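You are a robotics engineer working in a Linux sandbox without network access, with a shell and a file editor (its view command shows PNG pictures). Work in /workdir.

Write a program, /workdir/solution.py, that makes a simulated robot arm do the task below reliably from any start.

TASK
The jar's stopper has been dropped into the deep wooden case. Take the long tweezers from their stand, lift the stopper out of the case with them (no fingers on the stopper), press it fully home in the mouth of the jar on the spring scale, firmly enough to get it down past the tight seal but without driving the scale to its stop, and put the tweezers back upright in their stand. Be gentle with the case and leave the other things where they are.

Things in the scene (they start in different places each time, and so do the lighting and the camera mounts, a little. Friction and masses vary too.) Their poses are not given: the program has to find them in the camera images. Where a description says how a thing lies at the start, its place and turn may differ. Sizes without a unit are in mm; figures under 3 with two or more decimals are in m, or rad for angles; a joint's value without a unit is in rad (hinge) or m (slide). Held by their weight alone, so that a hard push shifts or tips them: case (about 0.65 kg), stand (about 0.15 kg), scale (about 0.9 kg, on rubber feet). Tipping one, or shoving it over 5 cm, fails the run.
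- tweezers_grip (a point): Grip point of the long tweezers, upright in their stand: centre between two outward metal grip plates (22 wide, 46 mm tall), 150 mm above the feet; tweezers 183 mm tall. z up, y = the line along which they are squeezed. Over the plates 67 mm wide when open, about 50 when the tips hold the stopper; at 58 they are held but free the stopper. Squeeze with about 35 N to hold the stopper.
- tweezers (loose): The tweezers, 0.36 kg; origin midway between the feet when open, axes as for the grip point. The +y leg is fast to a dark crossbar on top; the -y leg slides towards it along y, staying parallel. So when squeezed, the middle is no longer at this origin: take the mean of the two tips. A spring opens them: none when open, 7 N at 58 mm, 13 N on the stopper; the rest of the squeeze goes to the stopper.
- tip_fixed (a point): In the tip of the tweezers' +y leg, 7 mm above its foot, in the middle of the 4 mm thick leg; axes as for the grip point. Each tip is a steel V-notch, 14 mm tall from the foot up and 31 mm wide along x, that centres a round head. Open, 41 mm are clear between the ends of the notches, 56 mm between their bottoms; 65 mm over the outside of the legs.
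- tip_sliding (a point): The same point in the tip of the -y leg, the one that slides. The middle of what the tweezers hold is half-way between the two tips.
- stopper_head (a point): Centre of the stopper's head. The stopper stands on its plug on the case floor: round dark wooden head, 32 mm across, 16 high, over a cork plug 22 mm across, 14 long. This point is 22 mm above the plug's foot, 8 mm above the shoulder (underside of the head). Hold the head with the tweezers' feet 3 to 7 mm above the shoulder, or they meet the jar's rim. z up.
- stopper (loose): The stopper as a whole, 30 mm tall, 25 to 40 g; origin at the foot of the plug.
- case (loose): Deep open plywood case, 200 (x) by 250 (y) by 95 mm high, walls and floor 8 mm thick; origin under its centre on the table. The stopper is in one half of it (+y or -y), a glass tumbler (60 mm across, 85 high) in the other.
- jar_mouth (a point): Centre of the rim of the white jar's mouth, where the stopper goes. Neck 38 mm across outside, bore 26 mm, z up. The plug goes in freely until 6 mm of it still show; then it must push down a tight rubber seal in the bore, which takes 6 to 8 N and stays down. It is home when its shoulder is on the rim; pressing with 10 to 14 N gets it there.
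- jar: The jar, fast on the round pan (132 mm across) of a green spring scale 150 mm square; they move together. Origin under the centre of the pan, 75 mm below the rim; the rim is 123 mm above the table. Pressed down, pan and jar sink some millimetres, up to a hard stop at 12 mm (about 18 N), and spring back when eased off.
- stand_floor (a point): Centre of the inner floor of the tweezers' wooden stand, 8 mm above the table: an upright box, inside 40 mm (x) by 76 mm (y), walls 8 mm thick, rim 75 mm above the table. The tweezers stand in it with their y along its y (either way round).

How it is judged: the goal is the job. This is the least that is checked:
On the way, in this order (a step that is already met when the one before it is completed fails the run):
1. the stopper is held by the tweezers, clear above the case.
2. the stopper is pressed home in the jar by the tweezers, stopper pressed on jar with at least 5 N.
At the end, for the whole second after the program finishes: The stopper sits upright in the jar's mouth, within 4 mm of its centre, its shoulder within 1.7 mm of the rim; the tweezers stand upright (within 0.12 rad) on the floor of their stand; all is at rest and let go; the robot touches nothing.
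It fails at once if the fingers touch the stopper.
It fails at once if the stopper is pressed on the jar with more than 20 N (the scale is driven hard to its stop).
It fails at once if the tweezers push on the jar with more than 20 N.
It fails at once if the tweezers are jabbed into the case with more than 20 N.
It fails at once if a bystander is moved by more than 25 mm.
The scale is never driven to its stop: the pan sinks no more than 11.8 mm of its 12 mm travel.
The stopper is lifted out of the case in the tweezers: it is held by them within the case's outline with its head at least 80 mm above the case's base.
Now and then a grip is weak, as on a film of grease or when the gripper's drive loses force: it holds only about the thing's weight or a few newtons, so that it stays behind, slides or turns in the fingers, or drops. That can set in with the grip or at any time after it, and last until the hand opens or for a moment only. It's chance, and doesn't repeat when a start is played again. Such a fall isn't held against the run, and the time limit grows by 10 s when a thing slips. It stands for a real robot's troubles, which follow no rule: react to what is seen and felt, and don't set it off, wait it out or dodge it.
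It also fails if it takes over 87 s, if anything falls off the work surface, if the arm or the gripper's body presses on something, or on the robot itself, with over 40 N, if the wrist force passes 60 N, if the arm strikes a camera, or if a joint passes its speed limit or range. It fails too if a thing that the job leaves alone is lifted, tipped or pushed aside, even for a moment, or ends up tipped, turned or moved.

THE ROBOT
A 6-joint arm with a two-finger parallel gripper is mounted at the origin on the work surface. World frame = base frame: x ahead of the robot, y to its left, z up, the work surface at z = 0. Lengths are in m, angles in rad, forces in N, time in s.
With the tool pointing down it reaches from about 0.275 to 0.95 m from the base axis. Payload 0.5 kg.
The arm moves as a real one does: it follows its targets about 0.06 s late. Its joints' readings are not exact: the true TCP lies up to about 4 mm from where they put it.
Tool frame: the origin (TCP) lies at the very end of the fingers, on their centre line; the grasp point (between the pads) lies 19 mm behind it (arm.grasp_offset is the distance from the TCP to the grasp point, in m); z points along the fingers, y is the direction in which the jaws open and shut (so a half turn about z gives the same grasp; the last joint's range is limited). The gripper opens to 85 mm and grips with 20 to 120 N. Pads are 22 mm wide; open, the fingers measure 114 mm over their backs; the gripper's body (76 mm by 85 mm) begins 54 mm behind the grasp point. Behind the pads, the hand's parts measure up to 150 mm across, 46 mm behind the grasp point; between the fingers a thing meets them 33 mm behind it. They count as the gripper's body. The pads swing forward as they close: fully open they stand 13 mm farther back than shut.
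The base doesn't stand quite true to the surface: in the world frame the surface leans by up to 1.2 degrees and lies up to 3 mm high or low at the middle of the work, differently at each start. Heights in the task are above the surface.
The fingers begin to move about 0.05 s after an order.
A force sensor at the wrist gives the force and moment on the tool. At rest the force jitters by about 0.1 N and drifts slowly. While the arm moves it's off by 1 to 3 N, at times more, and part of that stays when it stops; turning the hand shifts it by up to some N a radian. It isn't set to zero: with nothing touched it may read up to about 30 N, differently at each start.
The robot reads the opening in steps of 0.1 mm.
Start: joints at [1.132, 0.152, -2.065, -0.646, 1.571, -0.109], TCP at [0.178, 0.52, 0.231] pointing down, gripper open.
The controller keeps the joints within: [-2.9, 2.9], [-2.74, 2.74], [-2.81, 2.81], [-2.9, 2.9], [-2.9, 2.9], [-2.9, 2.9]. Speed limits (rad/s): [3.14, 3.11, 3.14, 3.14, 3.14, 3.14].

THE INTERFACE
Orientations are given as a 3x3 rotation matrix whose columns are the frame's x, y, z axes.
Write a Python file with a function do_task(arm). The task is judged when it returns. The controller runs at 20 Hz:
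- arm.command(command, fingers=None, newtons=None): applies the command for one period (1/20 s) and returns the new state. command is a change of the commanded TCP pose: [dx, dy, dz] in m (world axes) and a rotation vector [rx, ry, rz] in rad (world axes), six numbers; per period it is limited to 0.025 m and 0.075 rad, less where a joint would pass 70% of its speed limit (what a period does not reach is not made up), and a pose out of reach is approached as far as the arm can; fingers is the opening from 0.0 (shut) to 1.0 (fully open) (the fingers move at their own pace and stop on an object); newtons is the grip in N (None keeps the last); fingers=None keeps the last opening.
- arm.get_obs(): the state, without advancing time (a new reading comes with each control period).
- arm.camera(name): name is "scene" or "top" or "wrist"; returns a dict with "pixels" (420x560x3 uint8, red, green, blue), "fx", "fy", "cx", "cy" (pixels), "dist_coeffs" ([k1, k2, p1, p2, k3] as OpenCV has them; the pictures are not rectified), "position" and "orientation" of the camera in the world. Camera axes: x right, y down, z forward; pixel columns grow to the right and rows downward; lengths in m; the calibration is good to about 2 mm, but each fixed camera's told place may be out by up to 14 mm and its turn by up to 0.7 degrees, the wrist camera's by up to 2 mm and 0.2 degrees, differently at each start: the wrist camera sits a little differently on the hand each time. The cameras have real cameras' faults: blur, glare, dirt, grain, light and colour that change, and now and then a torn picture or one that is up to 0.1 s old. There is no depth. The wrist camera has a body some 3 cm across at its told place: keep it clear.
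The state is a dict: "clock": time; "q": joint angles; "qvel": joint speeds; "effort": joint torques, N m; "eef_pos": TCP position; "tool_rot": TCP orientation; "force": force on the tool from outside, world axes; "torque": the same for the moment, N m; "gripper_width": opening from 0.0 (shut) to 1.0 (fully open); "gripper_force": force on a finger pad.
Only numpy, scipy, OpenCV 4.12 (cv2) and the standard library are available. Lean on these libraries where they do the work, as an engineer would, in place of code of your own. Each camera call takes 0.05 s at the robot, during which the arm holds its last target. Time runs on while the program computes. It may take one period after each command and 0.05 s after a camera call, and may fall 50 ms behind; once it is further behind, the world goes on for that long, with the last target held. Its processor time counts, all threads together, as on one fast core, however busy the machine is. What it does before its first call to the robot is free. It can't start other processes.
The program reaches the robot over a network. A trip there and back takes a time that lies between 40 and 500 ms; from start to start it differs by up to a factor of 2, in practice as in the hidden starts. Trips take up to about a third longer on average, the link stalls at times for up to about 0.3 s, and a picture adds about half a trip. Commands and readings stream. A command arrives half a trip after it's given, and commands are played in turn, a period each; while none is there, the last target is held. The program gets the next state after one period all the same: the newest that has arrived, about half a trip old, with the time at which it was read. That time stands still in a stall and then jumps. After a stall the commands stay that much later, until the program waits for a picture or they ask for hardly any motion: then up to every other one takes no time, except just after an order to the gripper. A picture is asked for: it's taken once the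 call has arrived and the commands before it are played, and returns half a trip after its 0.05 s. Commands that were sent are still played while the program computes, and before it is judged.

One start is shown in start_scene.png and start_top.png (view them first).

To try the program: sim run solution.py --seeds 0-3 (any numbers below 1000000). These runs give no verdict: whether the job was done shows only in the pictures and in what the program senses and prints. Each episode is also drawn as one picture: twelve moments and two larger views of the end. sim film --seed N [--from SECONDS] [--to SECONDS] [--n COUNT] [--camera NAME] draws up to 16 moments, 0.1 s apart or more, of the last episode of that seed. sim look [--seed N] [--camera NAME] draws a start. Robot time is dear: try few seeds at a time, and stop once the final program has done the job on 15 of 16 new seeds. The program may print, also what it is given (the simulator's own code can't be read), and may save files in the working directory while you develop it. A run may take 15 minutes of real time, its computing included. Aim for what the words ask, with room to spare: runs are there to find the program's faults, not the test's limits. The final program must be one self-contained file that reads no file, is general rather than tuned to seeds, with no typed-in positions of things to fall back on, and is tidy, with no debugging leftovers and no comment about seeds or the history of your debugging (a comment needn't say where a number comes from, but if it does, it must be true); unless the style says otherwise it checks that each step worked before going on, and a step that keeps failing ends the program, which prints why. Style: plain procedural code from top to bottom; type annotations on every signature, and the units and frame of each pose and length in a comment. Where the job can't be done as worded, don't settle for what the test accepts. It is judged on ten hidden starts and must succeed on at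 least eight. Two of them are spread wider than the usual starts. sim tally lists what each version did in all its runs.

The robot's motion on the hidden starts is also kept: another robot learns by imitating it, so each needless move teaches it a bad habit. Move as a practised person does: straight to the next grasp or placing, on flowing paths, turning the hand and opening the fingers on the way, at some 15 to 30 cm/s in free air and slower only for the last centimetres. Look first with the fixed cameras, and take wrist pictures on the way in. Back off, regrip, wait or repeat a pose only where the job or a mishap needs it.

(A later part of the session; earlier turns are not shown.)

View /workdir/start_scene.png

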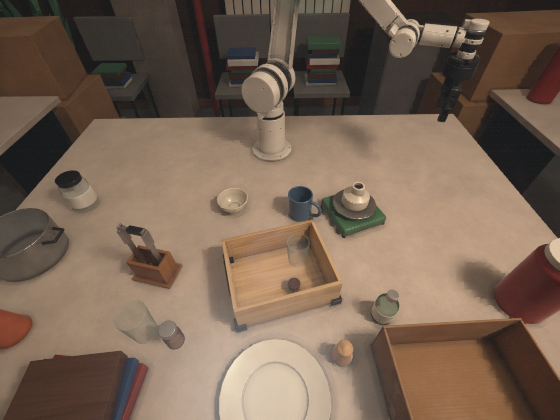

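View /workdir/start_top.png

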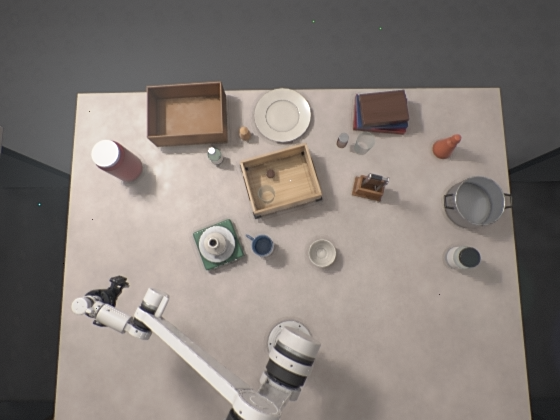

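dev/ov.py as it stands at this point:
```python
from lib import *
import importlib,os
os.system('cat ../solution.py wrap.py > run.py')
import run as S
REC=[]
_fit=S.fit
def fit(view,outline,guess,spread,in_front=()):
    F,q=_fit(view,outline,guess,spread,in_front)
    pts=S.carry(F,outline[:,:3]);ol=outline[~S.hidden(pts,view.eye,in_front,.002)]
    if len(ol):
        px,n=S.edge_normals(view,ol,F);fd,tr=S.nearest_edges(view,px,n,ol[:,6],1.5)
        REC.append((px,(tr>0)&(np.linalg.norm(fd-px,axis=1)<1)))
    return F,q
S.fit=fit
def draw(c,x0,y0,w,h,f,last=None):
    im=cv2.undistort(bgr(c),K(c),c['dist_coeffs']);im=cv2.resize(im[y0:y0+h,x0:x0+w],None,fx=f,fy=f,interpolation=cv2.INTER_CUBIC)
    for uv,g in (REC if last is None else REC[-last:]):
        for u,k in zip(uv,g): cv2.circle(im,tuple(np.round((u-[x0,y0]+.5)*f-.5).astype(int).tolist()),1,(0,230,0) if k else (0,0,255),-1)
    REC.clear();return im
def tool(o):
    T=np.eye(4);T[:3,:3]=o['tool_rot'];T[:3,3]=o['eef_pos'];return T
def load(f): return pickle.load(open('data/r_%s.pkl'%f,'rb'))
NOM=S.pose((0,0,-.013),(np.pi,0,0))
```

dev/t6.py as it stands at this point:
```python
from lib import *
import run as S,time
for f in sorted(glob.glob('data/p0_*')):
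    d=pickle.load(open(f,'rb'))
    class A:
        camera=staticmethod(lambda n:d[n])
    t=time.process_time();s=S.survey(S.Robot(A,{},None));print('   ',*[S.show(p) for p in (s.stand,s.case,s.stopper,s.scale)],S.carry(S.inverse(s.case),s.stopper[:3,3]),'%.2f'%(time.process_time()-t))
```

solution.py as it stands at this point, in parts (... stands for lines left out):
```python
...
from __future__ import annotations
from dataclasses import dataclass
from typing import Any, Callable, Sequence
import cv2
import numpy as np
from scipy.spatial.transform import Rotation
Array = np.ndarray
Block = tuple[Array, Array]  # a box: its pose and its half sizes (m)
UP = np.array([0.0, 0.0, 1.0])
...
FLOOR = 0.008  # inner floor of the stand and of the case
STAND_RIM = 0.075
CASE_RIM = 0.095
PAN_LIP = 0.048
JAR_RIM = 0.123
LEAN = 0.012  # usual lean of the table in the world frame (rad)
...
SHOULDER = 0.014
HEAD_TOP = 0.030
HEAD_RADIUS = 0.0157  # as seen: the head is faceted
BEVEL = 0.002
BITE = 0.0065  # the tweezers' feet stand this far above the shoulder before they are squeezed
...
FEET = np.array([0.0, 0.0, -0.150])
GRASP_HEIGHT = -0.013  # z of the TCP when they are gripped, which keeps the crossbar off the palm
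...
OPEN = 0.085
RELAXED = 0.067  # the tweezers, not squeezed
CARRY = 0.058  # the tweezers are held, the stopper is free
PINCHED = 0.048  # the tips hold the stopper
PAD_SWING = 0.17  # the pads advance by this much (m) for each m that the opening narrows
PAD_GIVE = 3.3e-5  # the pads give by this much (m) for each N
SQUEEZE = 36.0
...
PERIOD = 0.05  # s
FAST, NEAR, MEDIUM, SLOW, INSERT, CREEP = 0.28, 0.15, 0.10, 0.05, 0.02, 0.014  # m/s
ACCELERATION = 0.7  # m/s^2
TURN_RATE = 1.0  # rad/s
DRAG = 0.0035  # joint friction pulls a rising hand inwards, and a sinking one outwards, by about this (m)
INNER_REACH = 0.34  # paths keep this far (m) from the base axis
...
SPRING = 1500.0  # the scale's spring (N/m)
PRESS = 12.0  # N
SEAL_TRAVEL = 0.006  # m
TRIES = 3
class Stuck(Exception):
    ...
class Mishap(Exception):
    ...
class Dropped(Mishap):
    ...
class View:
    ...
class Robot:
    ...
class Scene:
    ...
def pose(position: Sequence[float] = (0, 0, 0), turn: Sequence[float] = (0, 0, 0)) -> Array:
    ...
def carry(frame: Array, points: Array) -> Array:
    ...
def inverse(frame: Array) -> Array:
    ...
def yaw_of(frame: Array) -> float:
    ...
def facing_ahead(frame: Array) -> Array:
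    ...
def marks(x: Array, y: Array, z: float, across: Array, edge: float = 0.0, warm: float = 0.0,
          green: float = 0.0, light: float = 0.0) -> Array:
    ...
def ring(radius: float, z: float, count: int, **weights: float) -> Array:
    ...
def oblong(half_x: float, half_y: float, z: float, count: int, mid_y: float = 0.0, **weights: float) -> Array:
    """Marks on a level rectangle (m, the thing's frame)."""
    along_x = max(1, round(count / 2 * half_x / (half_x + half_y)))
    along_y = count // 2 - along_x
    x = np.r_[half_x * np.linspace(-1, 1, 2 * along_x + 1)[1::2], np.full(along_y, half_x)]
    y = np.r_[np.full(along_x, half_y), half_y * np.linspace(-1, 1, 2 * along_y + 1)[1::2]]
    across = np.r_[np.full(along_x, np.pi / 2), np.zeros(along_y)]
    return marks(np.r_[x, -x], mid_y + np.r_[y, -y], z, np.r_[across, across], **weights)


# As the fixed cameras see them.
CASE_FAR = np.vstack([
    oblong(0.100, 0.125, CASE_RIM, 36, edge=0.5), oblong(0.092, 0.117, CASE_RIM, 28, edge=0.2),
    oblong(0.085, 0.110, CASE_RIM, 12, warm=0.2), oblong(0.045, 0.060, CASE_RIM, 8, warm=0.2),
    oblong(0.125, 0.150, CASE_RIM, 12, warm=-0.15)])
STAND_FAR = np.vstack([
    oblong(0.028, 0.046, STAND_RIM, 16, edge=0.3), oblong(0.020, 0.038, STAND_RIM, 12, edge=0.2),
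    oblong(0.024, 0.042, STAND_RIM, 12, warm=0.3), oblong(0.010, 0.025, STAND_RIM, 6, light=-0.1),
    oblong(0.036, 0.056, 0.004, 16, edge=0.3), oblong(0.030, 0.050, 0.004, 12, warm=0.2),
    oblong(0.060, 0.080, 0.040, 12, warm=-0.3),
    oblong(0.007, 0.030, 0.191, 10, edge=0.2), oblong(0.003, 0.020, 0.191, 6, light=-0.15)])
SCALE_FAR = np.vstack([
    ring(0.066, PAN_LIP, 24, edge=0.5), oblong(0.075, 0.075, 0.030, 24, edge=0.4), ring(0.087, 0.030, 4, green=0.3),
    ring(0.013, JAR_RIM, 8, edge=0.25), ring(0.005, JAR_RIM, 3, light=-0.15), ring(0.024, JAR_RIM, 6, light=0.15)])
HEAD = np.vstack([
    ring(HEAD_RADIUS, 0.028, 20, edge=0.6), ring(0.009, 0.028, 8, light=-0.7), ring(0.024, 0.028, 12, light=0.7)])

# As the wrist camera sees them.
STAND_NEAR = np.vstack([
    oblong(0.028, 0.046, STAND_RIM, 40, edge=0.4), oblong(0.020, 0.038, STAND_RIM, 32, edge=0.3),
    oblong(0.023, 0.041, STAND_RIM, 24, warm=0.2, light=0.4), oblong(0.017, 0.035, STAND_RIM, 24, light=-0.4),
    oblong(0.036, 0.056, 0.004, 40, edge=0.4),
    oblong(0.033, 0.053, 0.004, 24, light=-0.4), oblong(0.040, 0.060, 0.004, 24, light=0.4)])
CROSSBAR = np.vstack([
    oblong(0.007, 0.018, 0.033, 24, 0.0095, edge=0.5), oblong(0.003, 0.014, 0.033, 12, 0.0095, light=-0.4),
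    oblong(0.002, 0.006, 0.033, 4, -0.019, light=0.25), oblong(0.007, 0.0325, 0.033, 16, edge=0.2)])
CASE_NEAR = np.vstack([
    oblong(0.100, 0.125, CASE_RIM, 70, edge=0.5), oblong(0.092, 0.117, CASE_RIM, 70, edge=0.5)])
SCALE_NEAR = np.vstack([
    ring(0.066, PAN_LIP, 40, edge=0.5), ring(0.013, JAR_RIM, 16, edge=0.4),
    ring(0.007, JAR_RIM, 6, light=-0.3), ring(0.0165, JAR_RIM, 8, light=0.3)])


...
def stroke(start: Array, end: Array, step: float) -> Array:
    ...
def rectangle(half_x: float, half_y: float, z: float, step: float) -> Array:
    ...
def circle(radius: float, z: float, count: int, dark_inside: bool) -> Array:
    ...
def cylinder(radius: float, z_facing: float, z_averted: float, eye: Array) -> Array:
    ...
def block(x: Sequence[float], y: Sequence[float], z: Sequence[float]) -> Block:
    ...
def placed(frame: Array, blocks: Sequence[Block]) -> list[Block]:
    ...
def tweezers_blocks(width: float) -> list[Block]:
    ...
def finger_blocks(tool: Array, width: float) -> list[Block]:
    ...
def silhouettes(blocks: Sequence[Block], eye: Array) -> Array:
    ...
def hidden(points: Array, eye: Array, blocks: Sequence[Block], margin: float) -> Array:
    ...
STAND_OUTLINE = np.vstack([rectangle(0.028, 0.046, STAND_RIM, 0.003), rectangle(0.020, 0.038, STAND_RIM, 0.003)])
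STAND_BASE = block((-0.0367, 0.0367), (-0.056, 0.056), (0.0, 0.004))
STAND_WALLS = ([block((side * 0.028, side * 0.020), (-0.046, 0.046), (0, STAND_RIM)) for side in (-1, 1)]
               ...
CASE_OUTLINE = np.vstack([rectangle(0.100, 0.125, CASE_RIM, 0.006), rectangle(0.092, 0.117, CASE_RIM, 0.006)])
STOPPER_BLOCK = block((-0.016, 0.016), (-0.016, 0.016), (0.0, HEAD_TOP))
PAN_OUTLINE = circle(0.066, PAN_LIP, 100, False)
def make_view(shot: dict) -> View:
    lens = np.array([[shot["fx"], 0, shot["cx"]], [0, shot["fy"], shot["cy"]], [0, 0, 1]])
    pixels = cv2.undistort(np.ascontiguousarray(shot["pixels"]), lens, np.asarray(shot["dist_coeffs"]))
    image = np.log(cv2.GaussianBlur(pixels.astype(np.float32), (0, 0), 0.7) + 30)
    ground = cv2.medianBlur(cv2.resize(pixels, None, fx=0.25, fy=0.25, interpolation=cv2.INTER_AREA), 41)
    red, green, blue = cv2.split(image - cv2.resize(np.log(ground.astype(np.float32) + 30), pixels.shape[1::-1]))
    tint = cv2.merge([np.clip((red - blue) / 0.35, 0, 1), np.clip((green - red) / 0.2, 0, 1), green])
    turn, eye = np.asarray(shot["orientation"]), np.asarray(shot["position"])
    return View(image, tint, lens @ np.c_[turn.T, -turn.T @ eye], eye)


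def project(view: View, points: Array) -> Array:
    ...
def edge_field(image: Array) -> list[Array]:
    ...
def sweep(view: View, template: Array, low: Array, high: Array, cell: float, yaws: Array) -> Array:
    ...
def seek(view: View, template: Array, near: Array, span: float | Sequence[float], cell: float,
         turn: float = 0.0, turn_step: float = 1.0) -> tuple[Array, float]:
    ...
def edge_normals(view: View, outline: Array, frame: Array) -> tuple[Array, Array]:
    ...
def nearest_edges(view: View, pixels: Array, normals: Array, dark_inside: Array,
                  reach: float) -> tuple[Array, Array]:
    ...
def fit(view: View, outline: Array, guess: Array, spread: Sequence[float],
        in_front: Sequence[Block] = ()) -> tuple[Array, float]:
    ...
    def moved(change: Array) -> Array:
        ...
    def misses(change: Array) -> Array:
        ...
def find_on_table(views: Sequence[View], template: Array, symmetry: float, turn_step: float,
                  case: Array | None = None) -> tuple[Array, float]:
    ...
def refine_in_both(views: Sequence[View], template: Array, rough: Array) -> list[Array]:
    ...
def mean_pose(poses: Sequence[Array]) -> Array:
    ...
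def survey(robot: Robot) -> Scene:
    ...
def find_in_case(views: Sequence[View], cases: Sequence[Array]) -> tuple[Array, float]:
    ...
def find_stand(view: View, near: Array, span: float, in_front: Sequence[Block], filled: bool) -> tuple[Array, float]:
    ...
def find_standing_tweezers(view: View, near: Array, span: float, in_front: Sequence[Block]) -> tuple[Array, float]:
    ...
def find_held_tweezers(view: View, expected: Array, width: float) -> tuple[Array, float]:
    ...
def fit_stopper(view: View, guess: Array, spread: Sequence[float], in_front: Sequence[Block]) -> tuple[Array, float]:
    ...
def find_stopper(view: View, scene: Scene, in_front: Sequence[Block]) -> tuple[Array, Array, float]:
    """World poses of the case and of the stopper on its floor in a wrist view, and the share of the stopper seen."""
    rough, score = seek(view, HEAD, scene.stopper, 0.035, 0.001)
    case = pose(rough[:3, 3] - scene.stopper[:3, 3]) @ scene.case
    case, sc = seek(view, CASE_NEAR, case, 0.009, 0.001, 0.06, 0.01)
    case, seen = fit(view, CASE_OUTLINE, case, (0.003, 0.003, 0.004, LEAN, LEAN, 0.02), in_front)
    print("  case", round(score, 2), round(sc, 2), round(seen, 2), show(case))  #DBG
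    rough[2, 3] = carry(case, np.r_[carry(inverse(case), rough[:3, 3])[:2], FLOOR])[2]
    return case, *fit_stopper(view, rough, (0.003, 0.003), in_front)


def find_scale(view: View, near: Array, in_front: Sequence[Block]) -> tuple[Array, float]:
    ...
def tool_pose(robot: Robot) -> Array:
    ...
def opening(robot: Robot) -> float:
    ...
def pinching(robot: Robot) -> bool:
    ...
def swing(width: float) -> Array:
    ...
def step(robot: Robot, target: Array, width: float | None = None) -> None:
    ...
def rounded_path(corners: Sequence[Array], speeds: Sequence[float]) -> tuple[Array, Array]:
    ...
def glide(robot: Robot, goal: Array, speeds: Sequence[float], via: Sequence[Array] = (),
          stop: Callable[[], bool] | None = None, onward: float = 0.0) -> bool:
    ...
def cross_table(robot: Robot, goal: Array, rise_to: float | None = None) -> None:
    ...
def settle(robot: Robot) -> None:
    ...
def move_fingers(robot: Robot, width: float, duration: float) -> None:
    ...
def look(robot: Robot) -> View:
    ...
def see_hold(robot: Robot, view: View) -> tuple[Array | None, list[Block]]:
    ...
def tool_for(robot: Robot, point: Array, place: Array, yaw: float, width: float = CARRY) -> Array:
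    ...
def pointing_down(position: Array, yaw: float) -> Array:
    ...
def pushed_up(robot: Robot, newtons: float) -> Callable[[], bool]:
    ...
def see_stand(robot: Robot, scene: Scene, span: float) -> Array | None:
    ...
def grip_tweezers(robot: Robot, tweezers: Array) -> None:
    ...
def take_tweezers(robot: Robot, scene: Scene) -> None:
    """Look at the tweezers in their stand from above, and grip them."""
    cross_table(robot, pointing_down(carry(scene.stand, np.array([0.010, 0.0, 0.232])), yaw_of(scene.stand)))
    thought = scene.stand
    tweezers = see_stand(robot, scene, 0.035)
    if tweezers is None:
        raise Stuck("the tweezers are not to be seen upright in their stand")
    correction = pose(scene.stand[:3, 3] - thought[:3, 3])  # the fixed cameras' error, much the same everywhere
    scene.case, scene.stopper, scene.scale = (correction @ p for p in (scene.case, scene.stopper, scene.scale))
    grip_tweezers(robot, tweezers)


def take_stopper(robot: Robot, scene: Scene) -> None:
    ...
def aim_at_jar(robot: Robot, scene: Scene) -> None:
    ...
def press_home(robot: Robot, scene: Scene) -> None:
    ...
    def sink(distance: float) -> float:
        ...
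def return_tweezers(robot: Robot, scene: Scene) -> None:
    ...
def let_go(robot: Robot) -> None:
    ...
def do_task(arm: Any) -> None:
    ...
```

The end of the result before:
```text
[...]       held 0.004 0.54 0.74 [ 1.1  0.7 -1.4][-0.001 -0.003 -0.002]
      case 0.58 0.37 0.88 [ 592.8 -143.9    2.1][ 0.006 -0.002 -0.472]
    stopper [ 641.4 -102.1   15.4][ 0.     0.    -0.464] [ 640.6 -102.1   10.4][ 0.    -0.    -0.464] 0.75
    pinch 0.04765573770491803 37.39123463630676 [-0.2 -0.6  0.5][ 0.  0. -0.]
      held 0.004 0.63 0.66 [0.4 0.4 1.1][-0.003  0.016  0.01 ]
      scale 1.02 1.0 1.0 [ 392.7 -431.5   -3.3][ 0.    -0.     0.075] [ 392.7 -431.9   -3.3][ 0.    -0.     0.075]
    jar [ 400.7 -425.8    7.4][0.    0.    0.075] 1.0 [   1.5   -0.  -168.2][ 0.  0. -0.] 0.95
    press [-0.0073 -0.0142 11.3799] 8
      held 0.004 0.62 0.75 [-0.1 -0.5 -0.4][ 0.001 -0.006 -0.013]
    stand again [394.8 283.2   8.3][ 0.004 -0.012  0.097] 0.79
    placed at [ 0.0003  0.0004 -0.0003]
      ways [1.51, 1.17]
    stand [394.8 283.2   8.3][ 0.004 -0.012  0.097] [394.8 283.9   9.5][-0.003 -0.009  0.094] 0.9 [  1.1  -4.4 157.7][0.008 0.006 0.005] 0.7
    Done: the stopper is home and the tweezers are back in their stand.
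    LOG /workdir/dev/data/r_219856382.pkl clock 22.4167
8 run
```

```bash
cd /workdir/dev; cat > t12.py <<'E'
from ov import *
ims=[]
for f,cs,sp in(('219848585',((.5703,-.0484,.005),-.554),(.6294,-.0301,.013)),('219856382',((.5928,-.1439,.007),-.464),(.6414,-.1021,.015))):
    P,L=load(f);n,c,o=P[3];v=S.make_view(c);T=tool(o)
    sc=S.Scene(None,S.pose(cs[0],cs[1]*S.UP),S.pose(sp),None)
    H=S.finger_blocks(T,.058)+S.placed(T@NOM,S.tweezers_blocks(.058))
    ca,st,q=S.find_stopper(v,sc,H);print(S.show(st));ims.append(draw(c,0,0,560,420,2))
P,L=load('219848585');ims+=[cv2.resize(bgr(P[i][1])[60:270,160:440],(1120,840),interpolation=cv2.INTER_CUBIC) for i in (4,5)]
cv2.imwrite('../m.png',tile(ims,2))
E
python3 t12.py
```

View /workdir/m.png

```text
  case 0.73 0.43 0.87 [570.2 -48.4   8.7][-0.003  0.002 -0.543]
[629.  -36.1  16.5][-0.  0.  0.]
  case 0.54 0.38 0.88 [ 592.9 -143.9    2. ][ 0.006 -0.003 -0.472]
[ 640.6 -102.1   10.4][ 0. -0. -0.]
```

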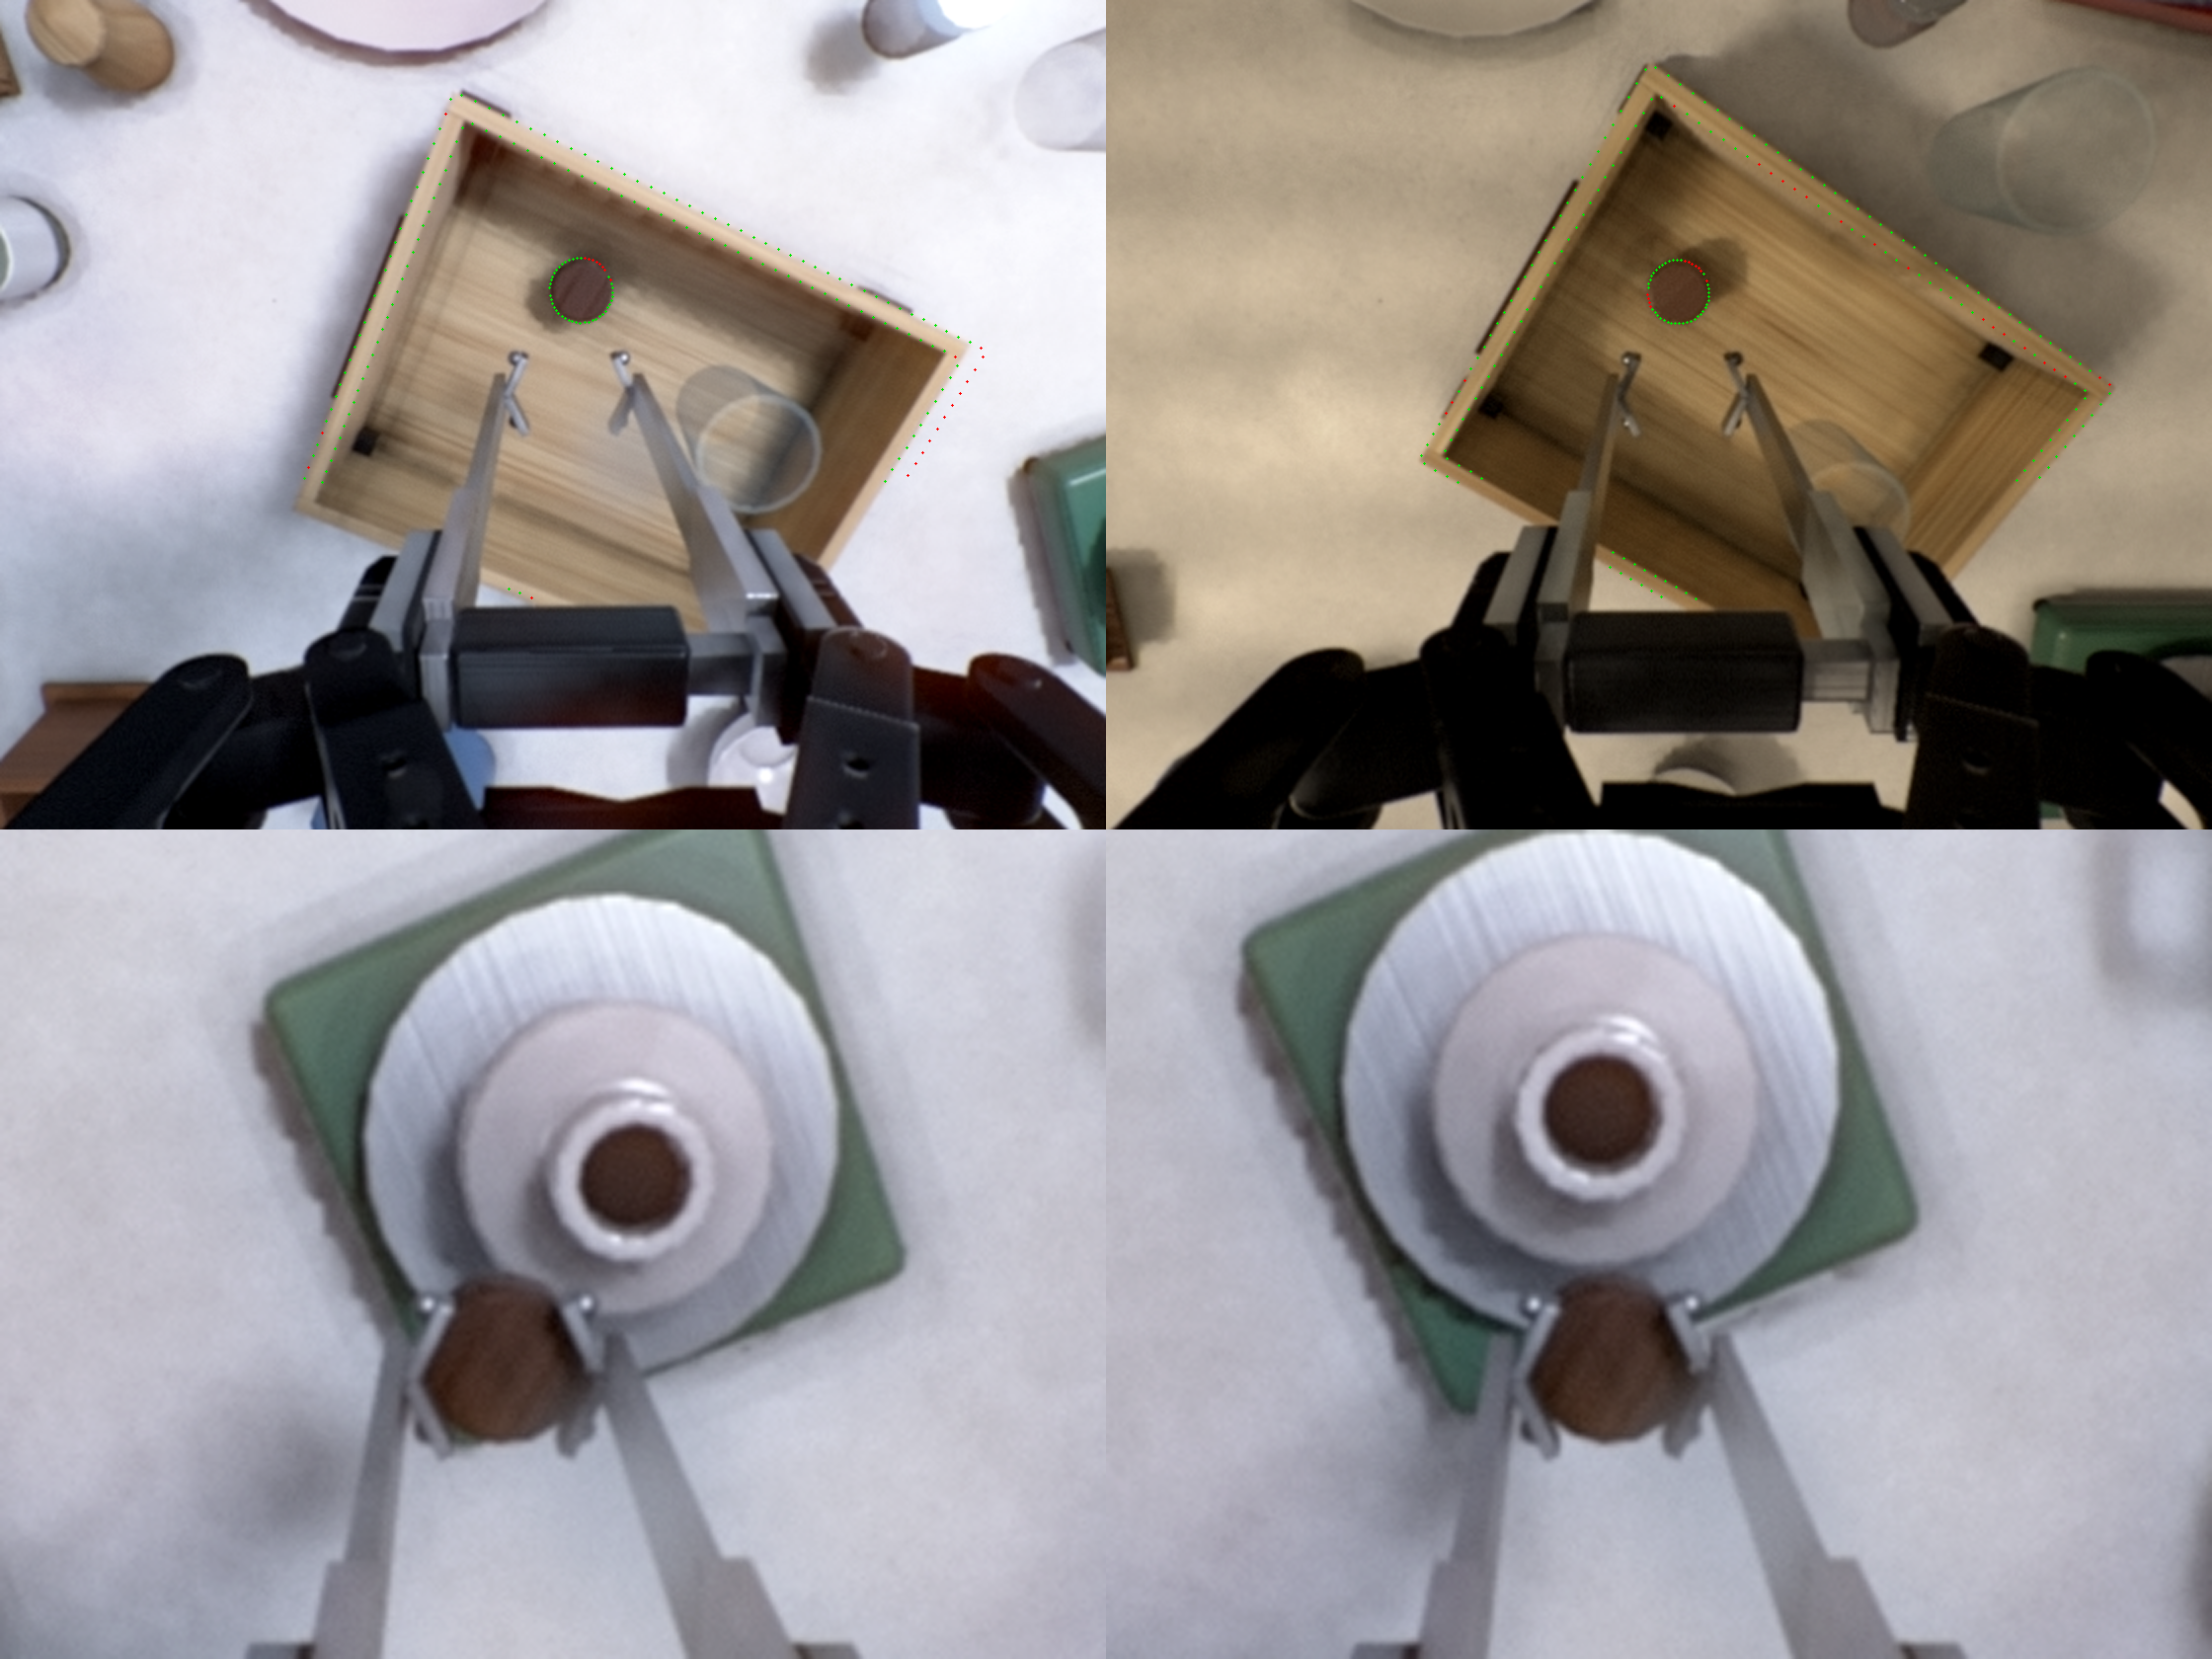

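```bash
cd /workdir; python3 - <<'E'
s=open('solution.py').read()
def rep(a,b):
    global s
    assert s.count(a)==1,(s.count(a),a)
    s=s.replace(a,b)
rep('''    case, sc = seek(view, CASE_NEAR, case, 0.009, 0.001, 0.06, 0.01)
''','''    case = pose(-case[2, 3] * UP) @ case
    case, _ = seek(view, CASE_NEAR, pose(0.002 * UP) @ case, 0.009, 0.0012, 0.06, 0.012)
    levels = [seek(view, CASE_NEAR, pose(z * UP) @ case, 0.011, 0.0012, 0.012, 0.012) for z in np.arange(-0.009, 0.010, 0.003)]
    print("  levels", np.round([l[1] for l in levels], 2))  #DBG
    case, sc = max(levels, key=lambda level: level[1])
''')
rep("correction = pose(scene.stand[:3, 3] - thought[:3, 3])","correction = pose((scene.stand[:3, 3] - thought[:3, 3]) * (1, 1, 0))")
open('solution.py','w').write(s)
E
cd dev; cat > t13.py <<'E'
from ov import *
import io,contextlib,time,sys
for f in sorted(glob.glob('data/r_*'))[int(sys.argv[1]):]:
    P,L=pickle.load(open(f,'rb'));print(f)
    class A: camera=staticmethod(lambda n:P[0][1] if n=='top' else P[1][1])
    with contextlib.redirect_stdout(io.StringIO()): sc=S.survey(S.Robot(A,{},None))
    W=[p for p in P if p[0]=='wrist'];n,c,o=W[0];st,q=S.find_stand(S.make_view(c),sc.stand,.035,S.finger_blocks(tool(o),.085),True)
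    cor=S.pose((st[:3,3]-sc.stand[:3,3])*(1,1,0));sc.case=cor@sc.case;sc.stopper=cor@sc.stopper
    n,c,o=W[1];v=S.make_view(c);T=tool(o);t=time.process_time()
    ca,sp,q=S.find_stopper(v,sc,S.finger_blocks(T,.058)+S.placed(T@NOM,S.tweezers_blocks(.058)));print('     ',S.show(sp),q,'%.2f'%(time.process_time()-t))
E
python3 t13.py 2
```

```text
data/r_219410928.pkl
  levels [0.42 0.48 0.63 0.62 0.46 0.41 0.43]
  case 1.01 0.63 0.97 [515.6 -82.4   0.5][-0.006  0.012  0.125]
      [ 547.9 -112.7    8.3][-0.     0.     0.135] 0.9375 0.09
data/r_219411661.pkl
  levels [0.43 0.37 0.39 0.48 0.45 0.37 0.34]
  case 1.01 0.48 0.6 [492.7 -32.7   3.2][ 0.003  0.001 -0.027]
      [535.5 -96.9  11. ][-0.     0.    -0.045] 1.0 0.10
data/r_219411771.pkl
  levels [0.48 0.63 0.67 0.53 0.48 0.53 0.51]
  case 0.86 0.67 0.93 [475.7 -94.7  -1.6][-0.    -0.005 -0.28 ]
      [515.6 -94.    6.6][-0.    -0.    -0.269] 0.9583333333333334 0.09
data/r_219412887.pkl
  levels [0.43 0.57 0.61 0.48 0.39 0.45 0.47]
  case 0.87 0.61 0.95 [471.3 -99.1  -1.5][-0.    -0.012  0.078]
      [ 434.9 -168.1    6.1][-0.   -0.    0.09] 0.9583333333333334 0.09
data/r_219437815.pkl
  levels [0.42 0.49 0.65 0.64 0.49 0.41 0.47]
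  case 1.08 0.65 0.99 [527.4  80.3   0.3][ 0.01  -0.     0.148]
      [504.2  27.4   7.8][-0.    -0.     0.135] 1.0 0.10
data/r_219446606.pkl
  levels [0.47 0.41 0.52 0.56 0.49 0.4  0.47]
  case 0.68 0.56 0.99 [562.1 113.8   1.7][-0.003  0.003 -0.06 ]
      [528.  162.2   9.6][ 0.     0.    -0.075] 0.9375 0.10
data/r_219601984.pkl
  levels [0.51 0.47 0.56 0.65 0.57 0.4  0.46]
  case 0.61 0.65 0.9 [475.3 -96.4   2.1][-0.01   0.007  0.202]
      [438.8 -45.7   9.7][0.    0.    0.209] 0.7708333333333334 0.14
data/r_219603862.pkl
  levels [0.49 0.49 0.43 0.54 0.55 0.46 0.39]
  case 0.38 0.55 0.98 [514.   68.    4.5][-0.     0.007 -0.227]
      [487.1 146.6  12.8][-0.     0.    -0.254] 0.7083333333333334 0.10
data/r_219604677.pkl
  levels [0.51 0.48 0.56 0.58 0.46 0.44 0.5 ]
  case 0.93 0.58 0.91 [461.5  64.2   1.1][-0.006  0.003  0.186]
      [456.6  93.8   8.9][-0.    -0.     0.194] 1.0 0.09
data/r_219616946.pkl
  levels [0.5  0.51 0.47 0.54 0.55 0.48 0.45]
  case 0.53 0.55 0.93 [493.4 105.4   4.4][-0.    -0.003 -0.068]
      [540.7 166.1  12.5][ 0.     0.    -0.075] 0.8125 0.09
data/r_219819726.pkl
  levels [0.42 0.46 0.58 0.58 0.46 0.41 0.45]
  case 1.04 0.58 0.95 [586.3  33.8   0.6][ 0.005  0.008 -0.011]
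      [608.9  76.7   8.7][0. 0. 0.] 0.9791666666666666 0.09
data/r_219820164.pkl
  levels [0.5  0.53 0.56 0.5  0.43 0.48 0.48]
  case 0.87 0.56 0.84 [ 501.7 -101.2   -0.9][-0.011 -0.008 -0.687]
      [564.5 -84.4   7.2][-0.    -0.    -0.688] 0.9166666666666666 0.08
data/r_219820761.pkl
  levels [0.51 0.47 0.48 0.57 0.6  0.51 0.38]
  case 1.06 0.6 0.92 [601.6  62.6   5.2][-0.007 -0.017 -0.167]
      [624.  107.7  13.2][-0.     0.    -0.179] 0.8958333333333334 0.09
data/r_219821995.pkl
  levels [0.53 0.5  0.65 0.63 0.49 0.44 0.48]
  case 0.91 0.65 0.98 [577.8 -94.2   0.9][-0.006  0.007 -0.385]
      [569.1 -71.4   8.8][-0.    -0.    -0.389] 0.9583333333333334 0.08
data/r_219848585.pkl
  levels [0.42 0.52 0.56 0.48 0.42 0.45 0.45]
  case 0.7 0.56 0.97 [571.4 -46.9  -1.3][ 0.002  0.002 -0.542]
      [627.4 -36.1   6.6][ 0.    -0.    -0.554] 0.8541666666666666 0.07
data/r_219849433.pkl
  levels [0.55 0.48 0.61 0.64 0.54 0.45 0.49]
  case 0.78 0.64 0.85 [546.1 -21.    2. ][-0.004 -0.003  0.233]
      [552.  -64.2  10.2][ 0.    -0.     0.239] 0.8541666666666666 0.08
data/r_219853942.pkl
  levels [0.57 0.51 0.48 0.58 0.65 0.57 0.46]
  case 0.9 0.65 0.93 [500.7 -17.5   5.2][-0.01  0.   -0.  ]
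      [501.7  31.6  12.7][ 0. -0. -0.] 0.9583333333333334 0.07
data/r_219856382.pkl
  levels [0.44 0.38 0.48 0.52 0.46 0.36 0.39]
  case 0.56 0.52 0.88 [ 592.8 -143.8    1.8][ 0.006 -0.002 -0.472]
      [ 640.5 -102.1   10.2][ 0.    -0.    -0.464] 0.7708333333333334 0.08
```

```bash
cd /workdir; python3 - <<'E'
s=open('solution.py').read()
def rep(a,b):
    global s
    assert s.count(a)==1,(s.count(a),a)
    s=s.replace(a,b)
rep("oblong(0.092, 0.117, CASE_RIM, 70, edge=0.5)])","oblong(0.092, 0.117, CASE_RIM, 70, edge=0.5),\n    oblong(0.097, 0.122, CASE_RIM, 50, warm=0.4), oblong(0.104, 0.129, CASE_RIM, 50, warm=-0.4)])")
rep("np.clip((red - blue) / 0.35, 0, 1)","np.clip((red - blue) / 0.35, -1, 1)")
rep("np.arange(-0.009, 0.010, 0.003)","np.arange(-0.008, 0.011, 0.002)")
open('solution.py','w').write(s)
E
cd dev; python3 t13.py 2 | grep -v "^data" | paste - - - | cut -c1-190; python3 t6.py | grep survey
```

```text
  levels [0.61 0.7  0.83 0.89 0.85 0.74 0.62 0.58 0.57 0.57]	  case 1.01 0.89 0.97 [515.6 -82.5   0.5][-0.007  0.012  0.125]	      [ 548.  -112.7    8.4][-0.     0.     0.135] 0.958333333333
  levels [0.61 0.54 0.54 0.56 0.6  0.59 0.56 0.48 0.44 0.44]	  case 0.99 0.61 0.6 [493.4 -35.8  -7.3][-0.003 -0.003 -0.03 ]	      [534.3 -97.4   1. ][ 0.    -0.    -0.045] 1.0 0.17
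  levels [0.76 0.88 0.94 0.88 0.76 0.65 0.66 0.68 0.67 0.61]	  case 0.86 0.94 0.93 [475.7 -94.7  -1.6][ 0.    -0.005 -0.28 ]	      [515.6 -94.    6.6][-0.    -0.    -0.269] 0.958333333333333
  levels [0.69 0.8  0.85 0.8  0.68 0.59 0.51 0.54 0.56 0.55]	  case 0.87 0.85 0.96 [471.3 -99.1  -1.5][-0.    -0.012  0.078]	      [ 434.9 -168.2    6. ][-0.   -0.    0.09] 0.958333333333333
  levels [0.61 0.69 0.84 0.89 0.84 0.73 0.61 0.52 0.55 0.56]	  case 1.08 0.89 0.98 [527.4  80.4   0.3][ 0.011 -0.     0.148]	      [504.2  27.4   7.8][-0.    -0.     0.135] 0.979166666666666
  levels [0.6  0.54 0.63 0.69 0.7  0.67 0.58 0.52 0.54 0.57]	  case 0.68 0.7 0.99 [562.1 113.8   1.7][-0.003  0.003 -0.06 ]	      [528.  162.2   9.6][ 0.     0.    -0.075] 0.9375 0.17
  levels [0.62 0.64 0.69 0.8  0.85 0.81 0.71 0.57 0.54 0.57]	  case 0.61 0.85 0.9 [475.3 -96.4   2.1][-0.01   0.007  0.202]	      [438.8 -45.7   9.7][0.    0.    0.209] 0.7708333333333334 0.
  levels [0.63 0.6  0.57 0.65 0.74 0.75 0.7  0.62 0.55 0.51]	  case 0.38 0.75 0.98 [514.   68.    4.5][-0.     0.008 -0.227]	      [487.1 146.6  12.7][-0.     0.    -0.254] 0.708333333333333
  levels [0.6  0.64 0.72 0.81 0.79 0.68 0.57 0.54 0.57 0.59]	  case 0.93 0.81 0.91 [461.5  64.2   1.1][-0.006  0.004  0.185]	      [456.6  93.9   8.9][-0.    -0.     0.194] 1.0 0.11
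  levels [0.64 0.62 0.59 0.66 0.72 0.74 0.7  0.64 0.58 0.57]	  case 0.54 0.74 0.95 [493.5 105.3   4. ][-0.002 -0.004 -0.068]	      [540.7 166.   12.1][ 0.     0.    -0.075] 0.770833333333333
  levels [0.53 0.66 0.76 0.79 0.78 0.7  0.59 0.54 0.53 0.54]	  case 1.04 0.79 0.95 [586.3  33.7   0.6][ 0.004  0.008 -0.011]	      [608.8  76.7   8.6][0. 0. 0.] 0.9791666666666666 0.16
  levels [0.67 0.73 0.76 0.75 0.68 0.59 0.56 0.57 0.58 0.56]	  case 0.87 0.76 0.82 [ 501.6 -101.3   -0.9][-0.012 -0.007 -0.687]	      [564.4 -84.4   7.1][-0.    -0.    -0.688] 0.9375 0.16
  levels [0.71 0.67 0.69 0.75 0.83 0.9  0.87 0.77 0.65 0.57]	  case 1.05 0.9 0.92 [601.5  62.6   5.2][-0.007 -0.017 -0.167]	      [623.9 107.7  13.2][-0.     0.    -0.179] 0.8958333333333334
  levels [0.65 0.69 0.83 0.87 0.81 0.71 0.62 0.57 0.6  0.6 ]	  case 0.91 0.87 0.98 [577.8 -94.2   0.9][-0.006  0.007 -0.385]	      [569.1 -71.4   8.8][-0.    -0.    -0.389] 0.958333333333333
  levels [0.61 0.69 0.73 0.71 0.63 0.54 0.52 0.54 0.54 0.52]	  case 0.7 0.73 0.95 [571.4 -46.9  -1.4][ 0.002  0.002 -0.542]	      [627.4 -36.1   6.6][ 0.    -0.    -0.554] 0.8541666666666666
  levels [0.69 0.63 0.75 0.84 0.82 0.76 0.63 0.54 0.56 0.6 ]	  case 0.78 0.84 0.84 [546.1 -21.    1.9][-0.004 -0.003  0.233]	      [552.  -64.2  10.1][ 0.    -0.     0.239] 0.895833333333333
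  levels [0.76 0.71 0.68 0.69 0.79 0.86 0.86 0.78 0.67 0.59]	  case 0.9 0.86 0.94 [500.7 -17.5   5.2][-0.01   0.    -0.001]	      [501.7  31.6  12.7][ 0. -0. -0.] 0.9583333333333334 0.13
  levels [0.52 0.52 0.63 0.71 0.72 0.67 0.58 0.5  0.47 0.5 ]	  case 0.56 0.72 0.89 [ 592.8 -143.8    1.9][ 0.006 -0.002 -0.472]	      [ 640.5 -102.1   10.3][ 0.    -0.    -0.464] 0.75 0.14
survey 0.7491642236709595 1.0791493654251099 1.0225952863693237 1.336057424545288
survey 0.7901655435562134 1.045748233795166 1.1051315069198608 1.3441489934921265
survey 0.7774227857589722 1.0242555141448975 1.2064659595489502 0.9586946368217468
survey 0.7336609363555908 1.0152735710144043 1.2888801097869873 0.6880061030387878
survey 0.8353402614593506 1.1361486911773682 1.0864641666412354 1.188382625579834
survey 0.7772693634033203 1.066819429397583 1.1559252738952637 1.3812451362609863
survey 0.7452030777931213 1.02474045753479 1.0396908521652222 1.1302794218063354
survey 0.8578711748123169 1.0604108572006226 1.097522497177124 0.952448844909668
survey 0.7885732650756836 1.0830856561660767 1.038243293762207 1.3227558135986328
survey 0.7492853403091431 0.9745897650718689 1.1713552474975586 1.183071494102478
survey 0.6939085721969604 1.0764000415802002 1.1435844898223877 1.0973894596099854
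survey 0.737763524055481 0.9530335664749146 1.1918210983276367 1.3067246675491333
survey 0.7760453224182129 0.9371959567070007 1.0667238235473633 1.0855703353881836
survey 0.7590218782424927 1.1041783094406128 1.162621259689331 0.9655320644378662
```

```bash
cd /workdir/dev; cat > t12.py <<'E'
from ov import *
P,L=load('219411661');n,c,o=P[3];v=S.make_view(c);T=tool(o)
H=S.finger_blocks(T,.058)+S.placed(T@NOM,S.tweezers_blocks(.058))
print(S.fit(v,S.CASE_OUTLINE,S.pose((.4927,-.0327,.003),-.027*S.UP),(.003,.003,.004,.012,.012,.02),H)[1]);cv2.imwrite('../m.png',draw(c,0,0,560,330,3))
E
python3 t12.py
```

View /workdir/m.png

```text
0.6029411764705882
```

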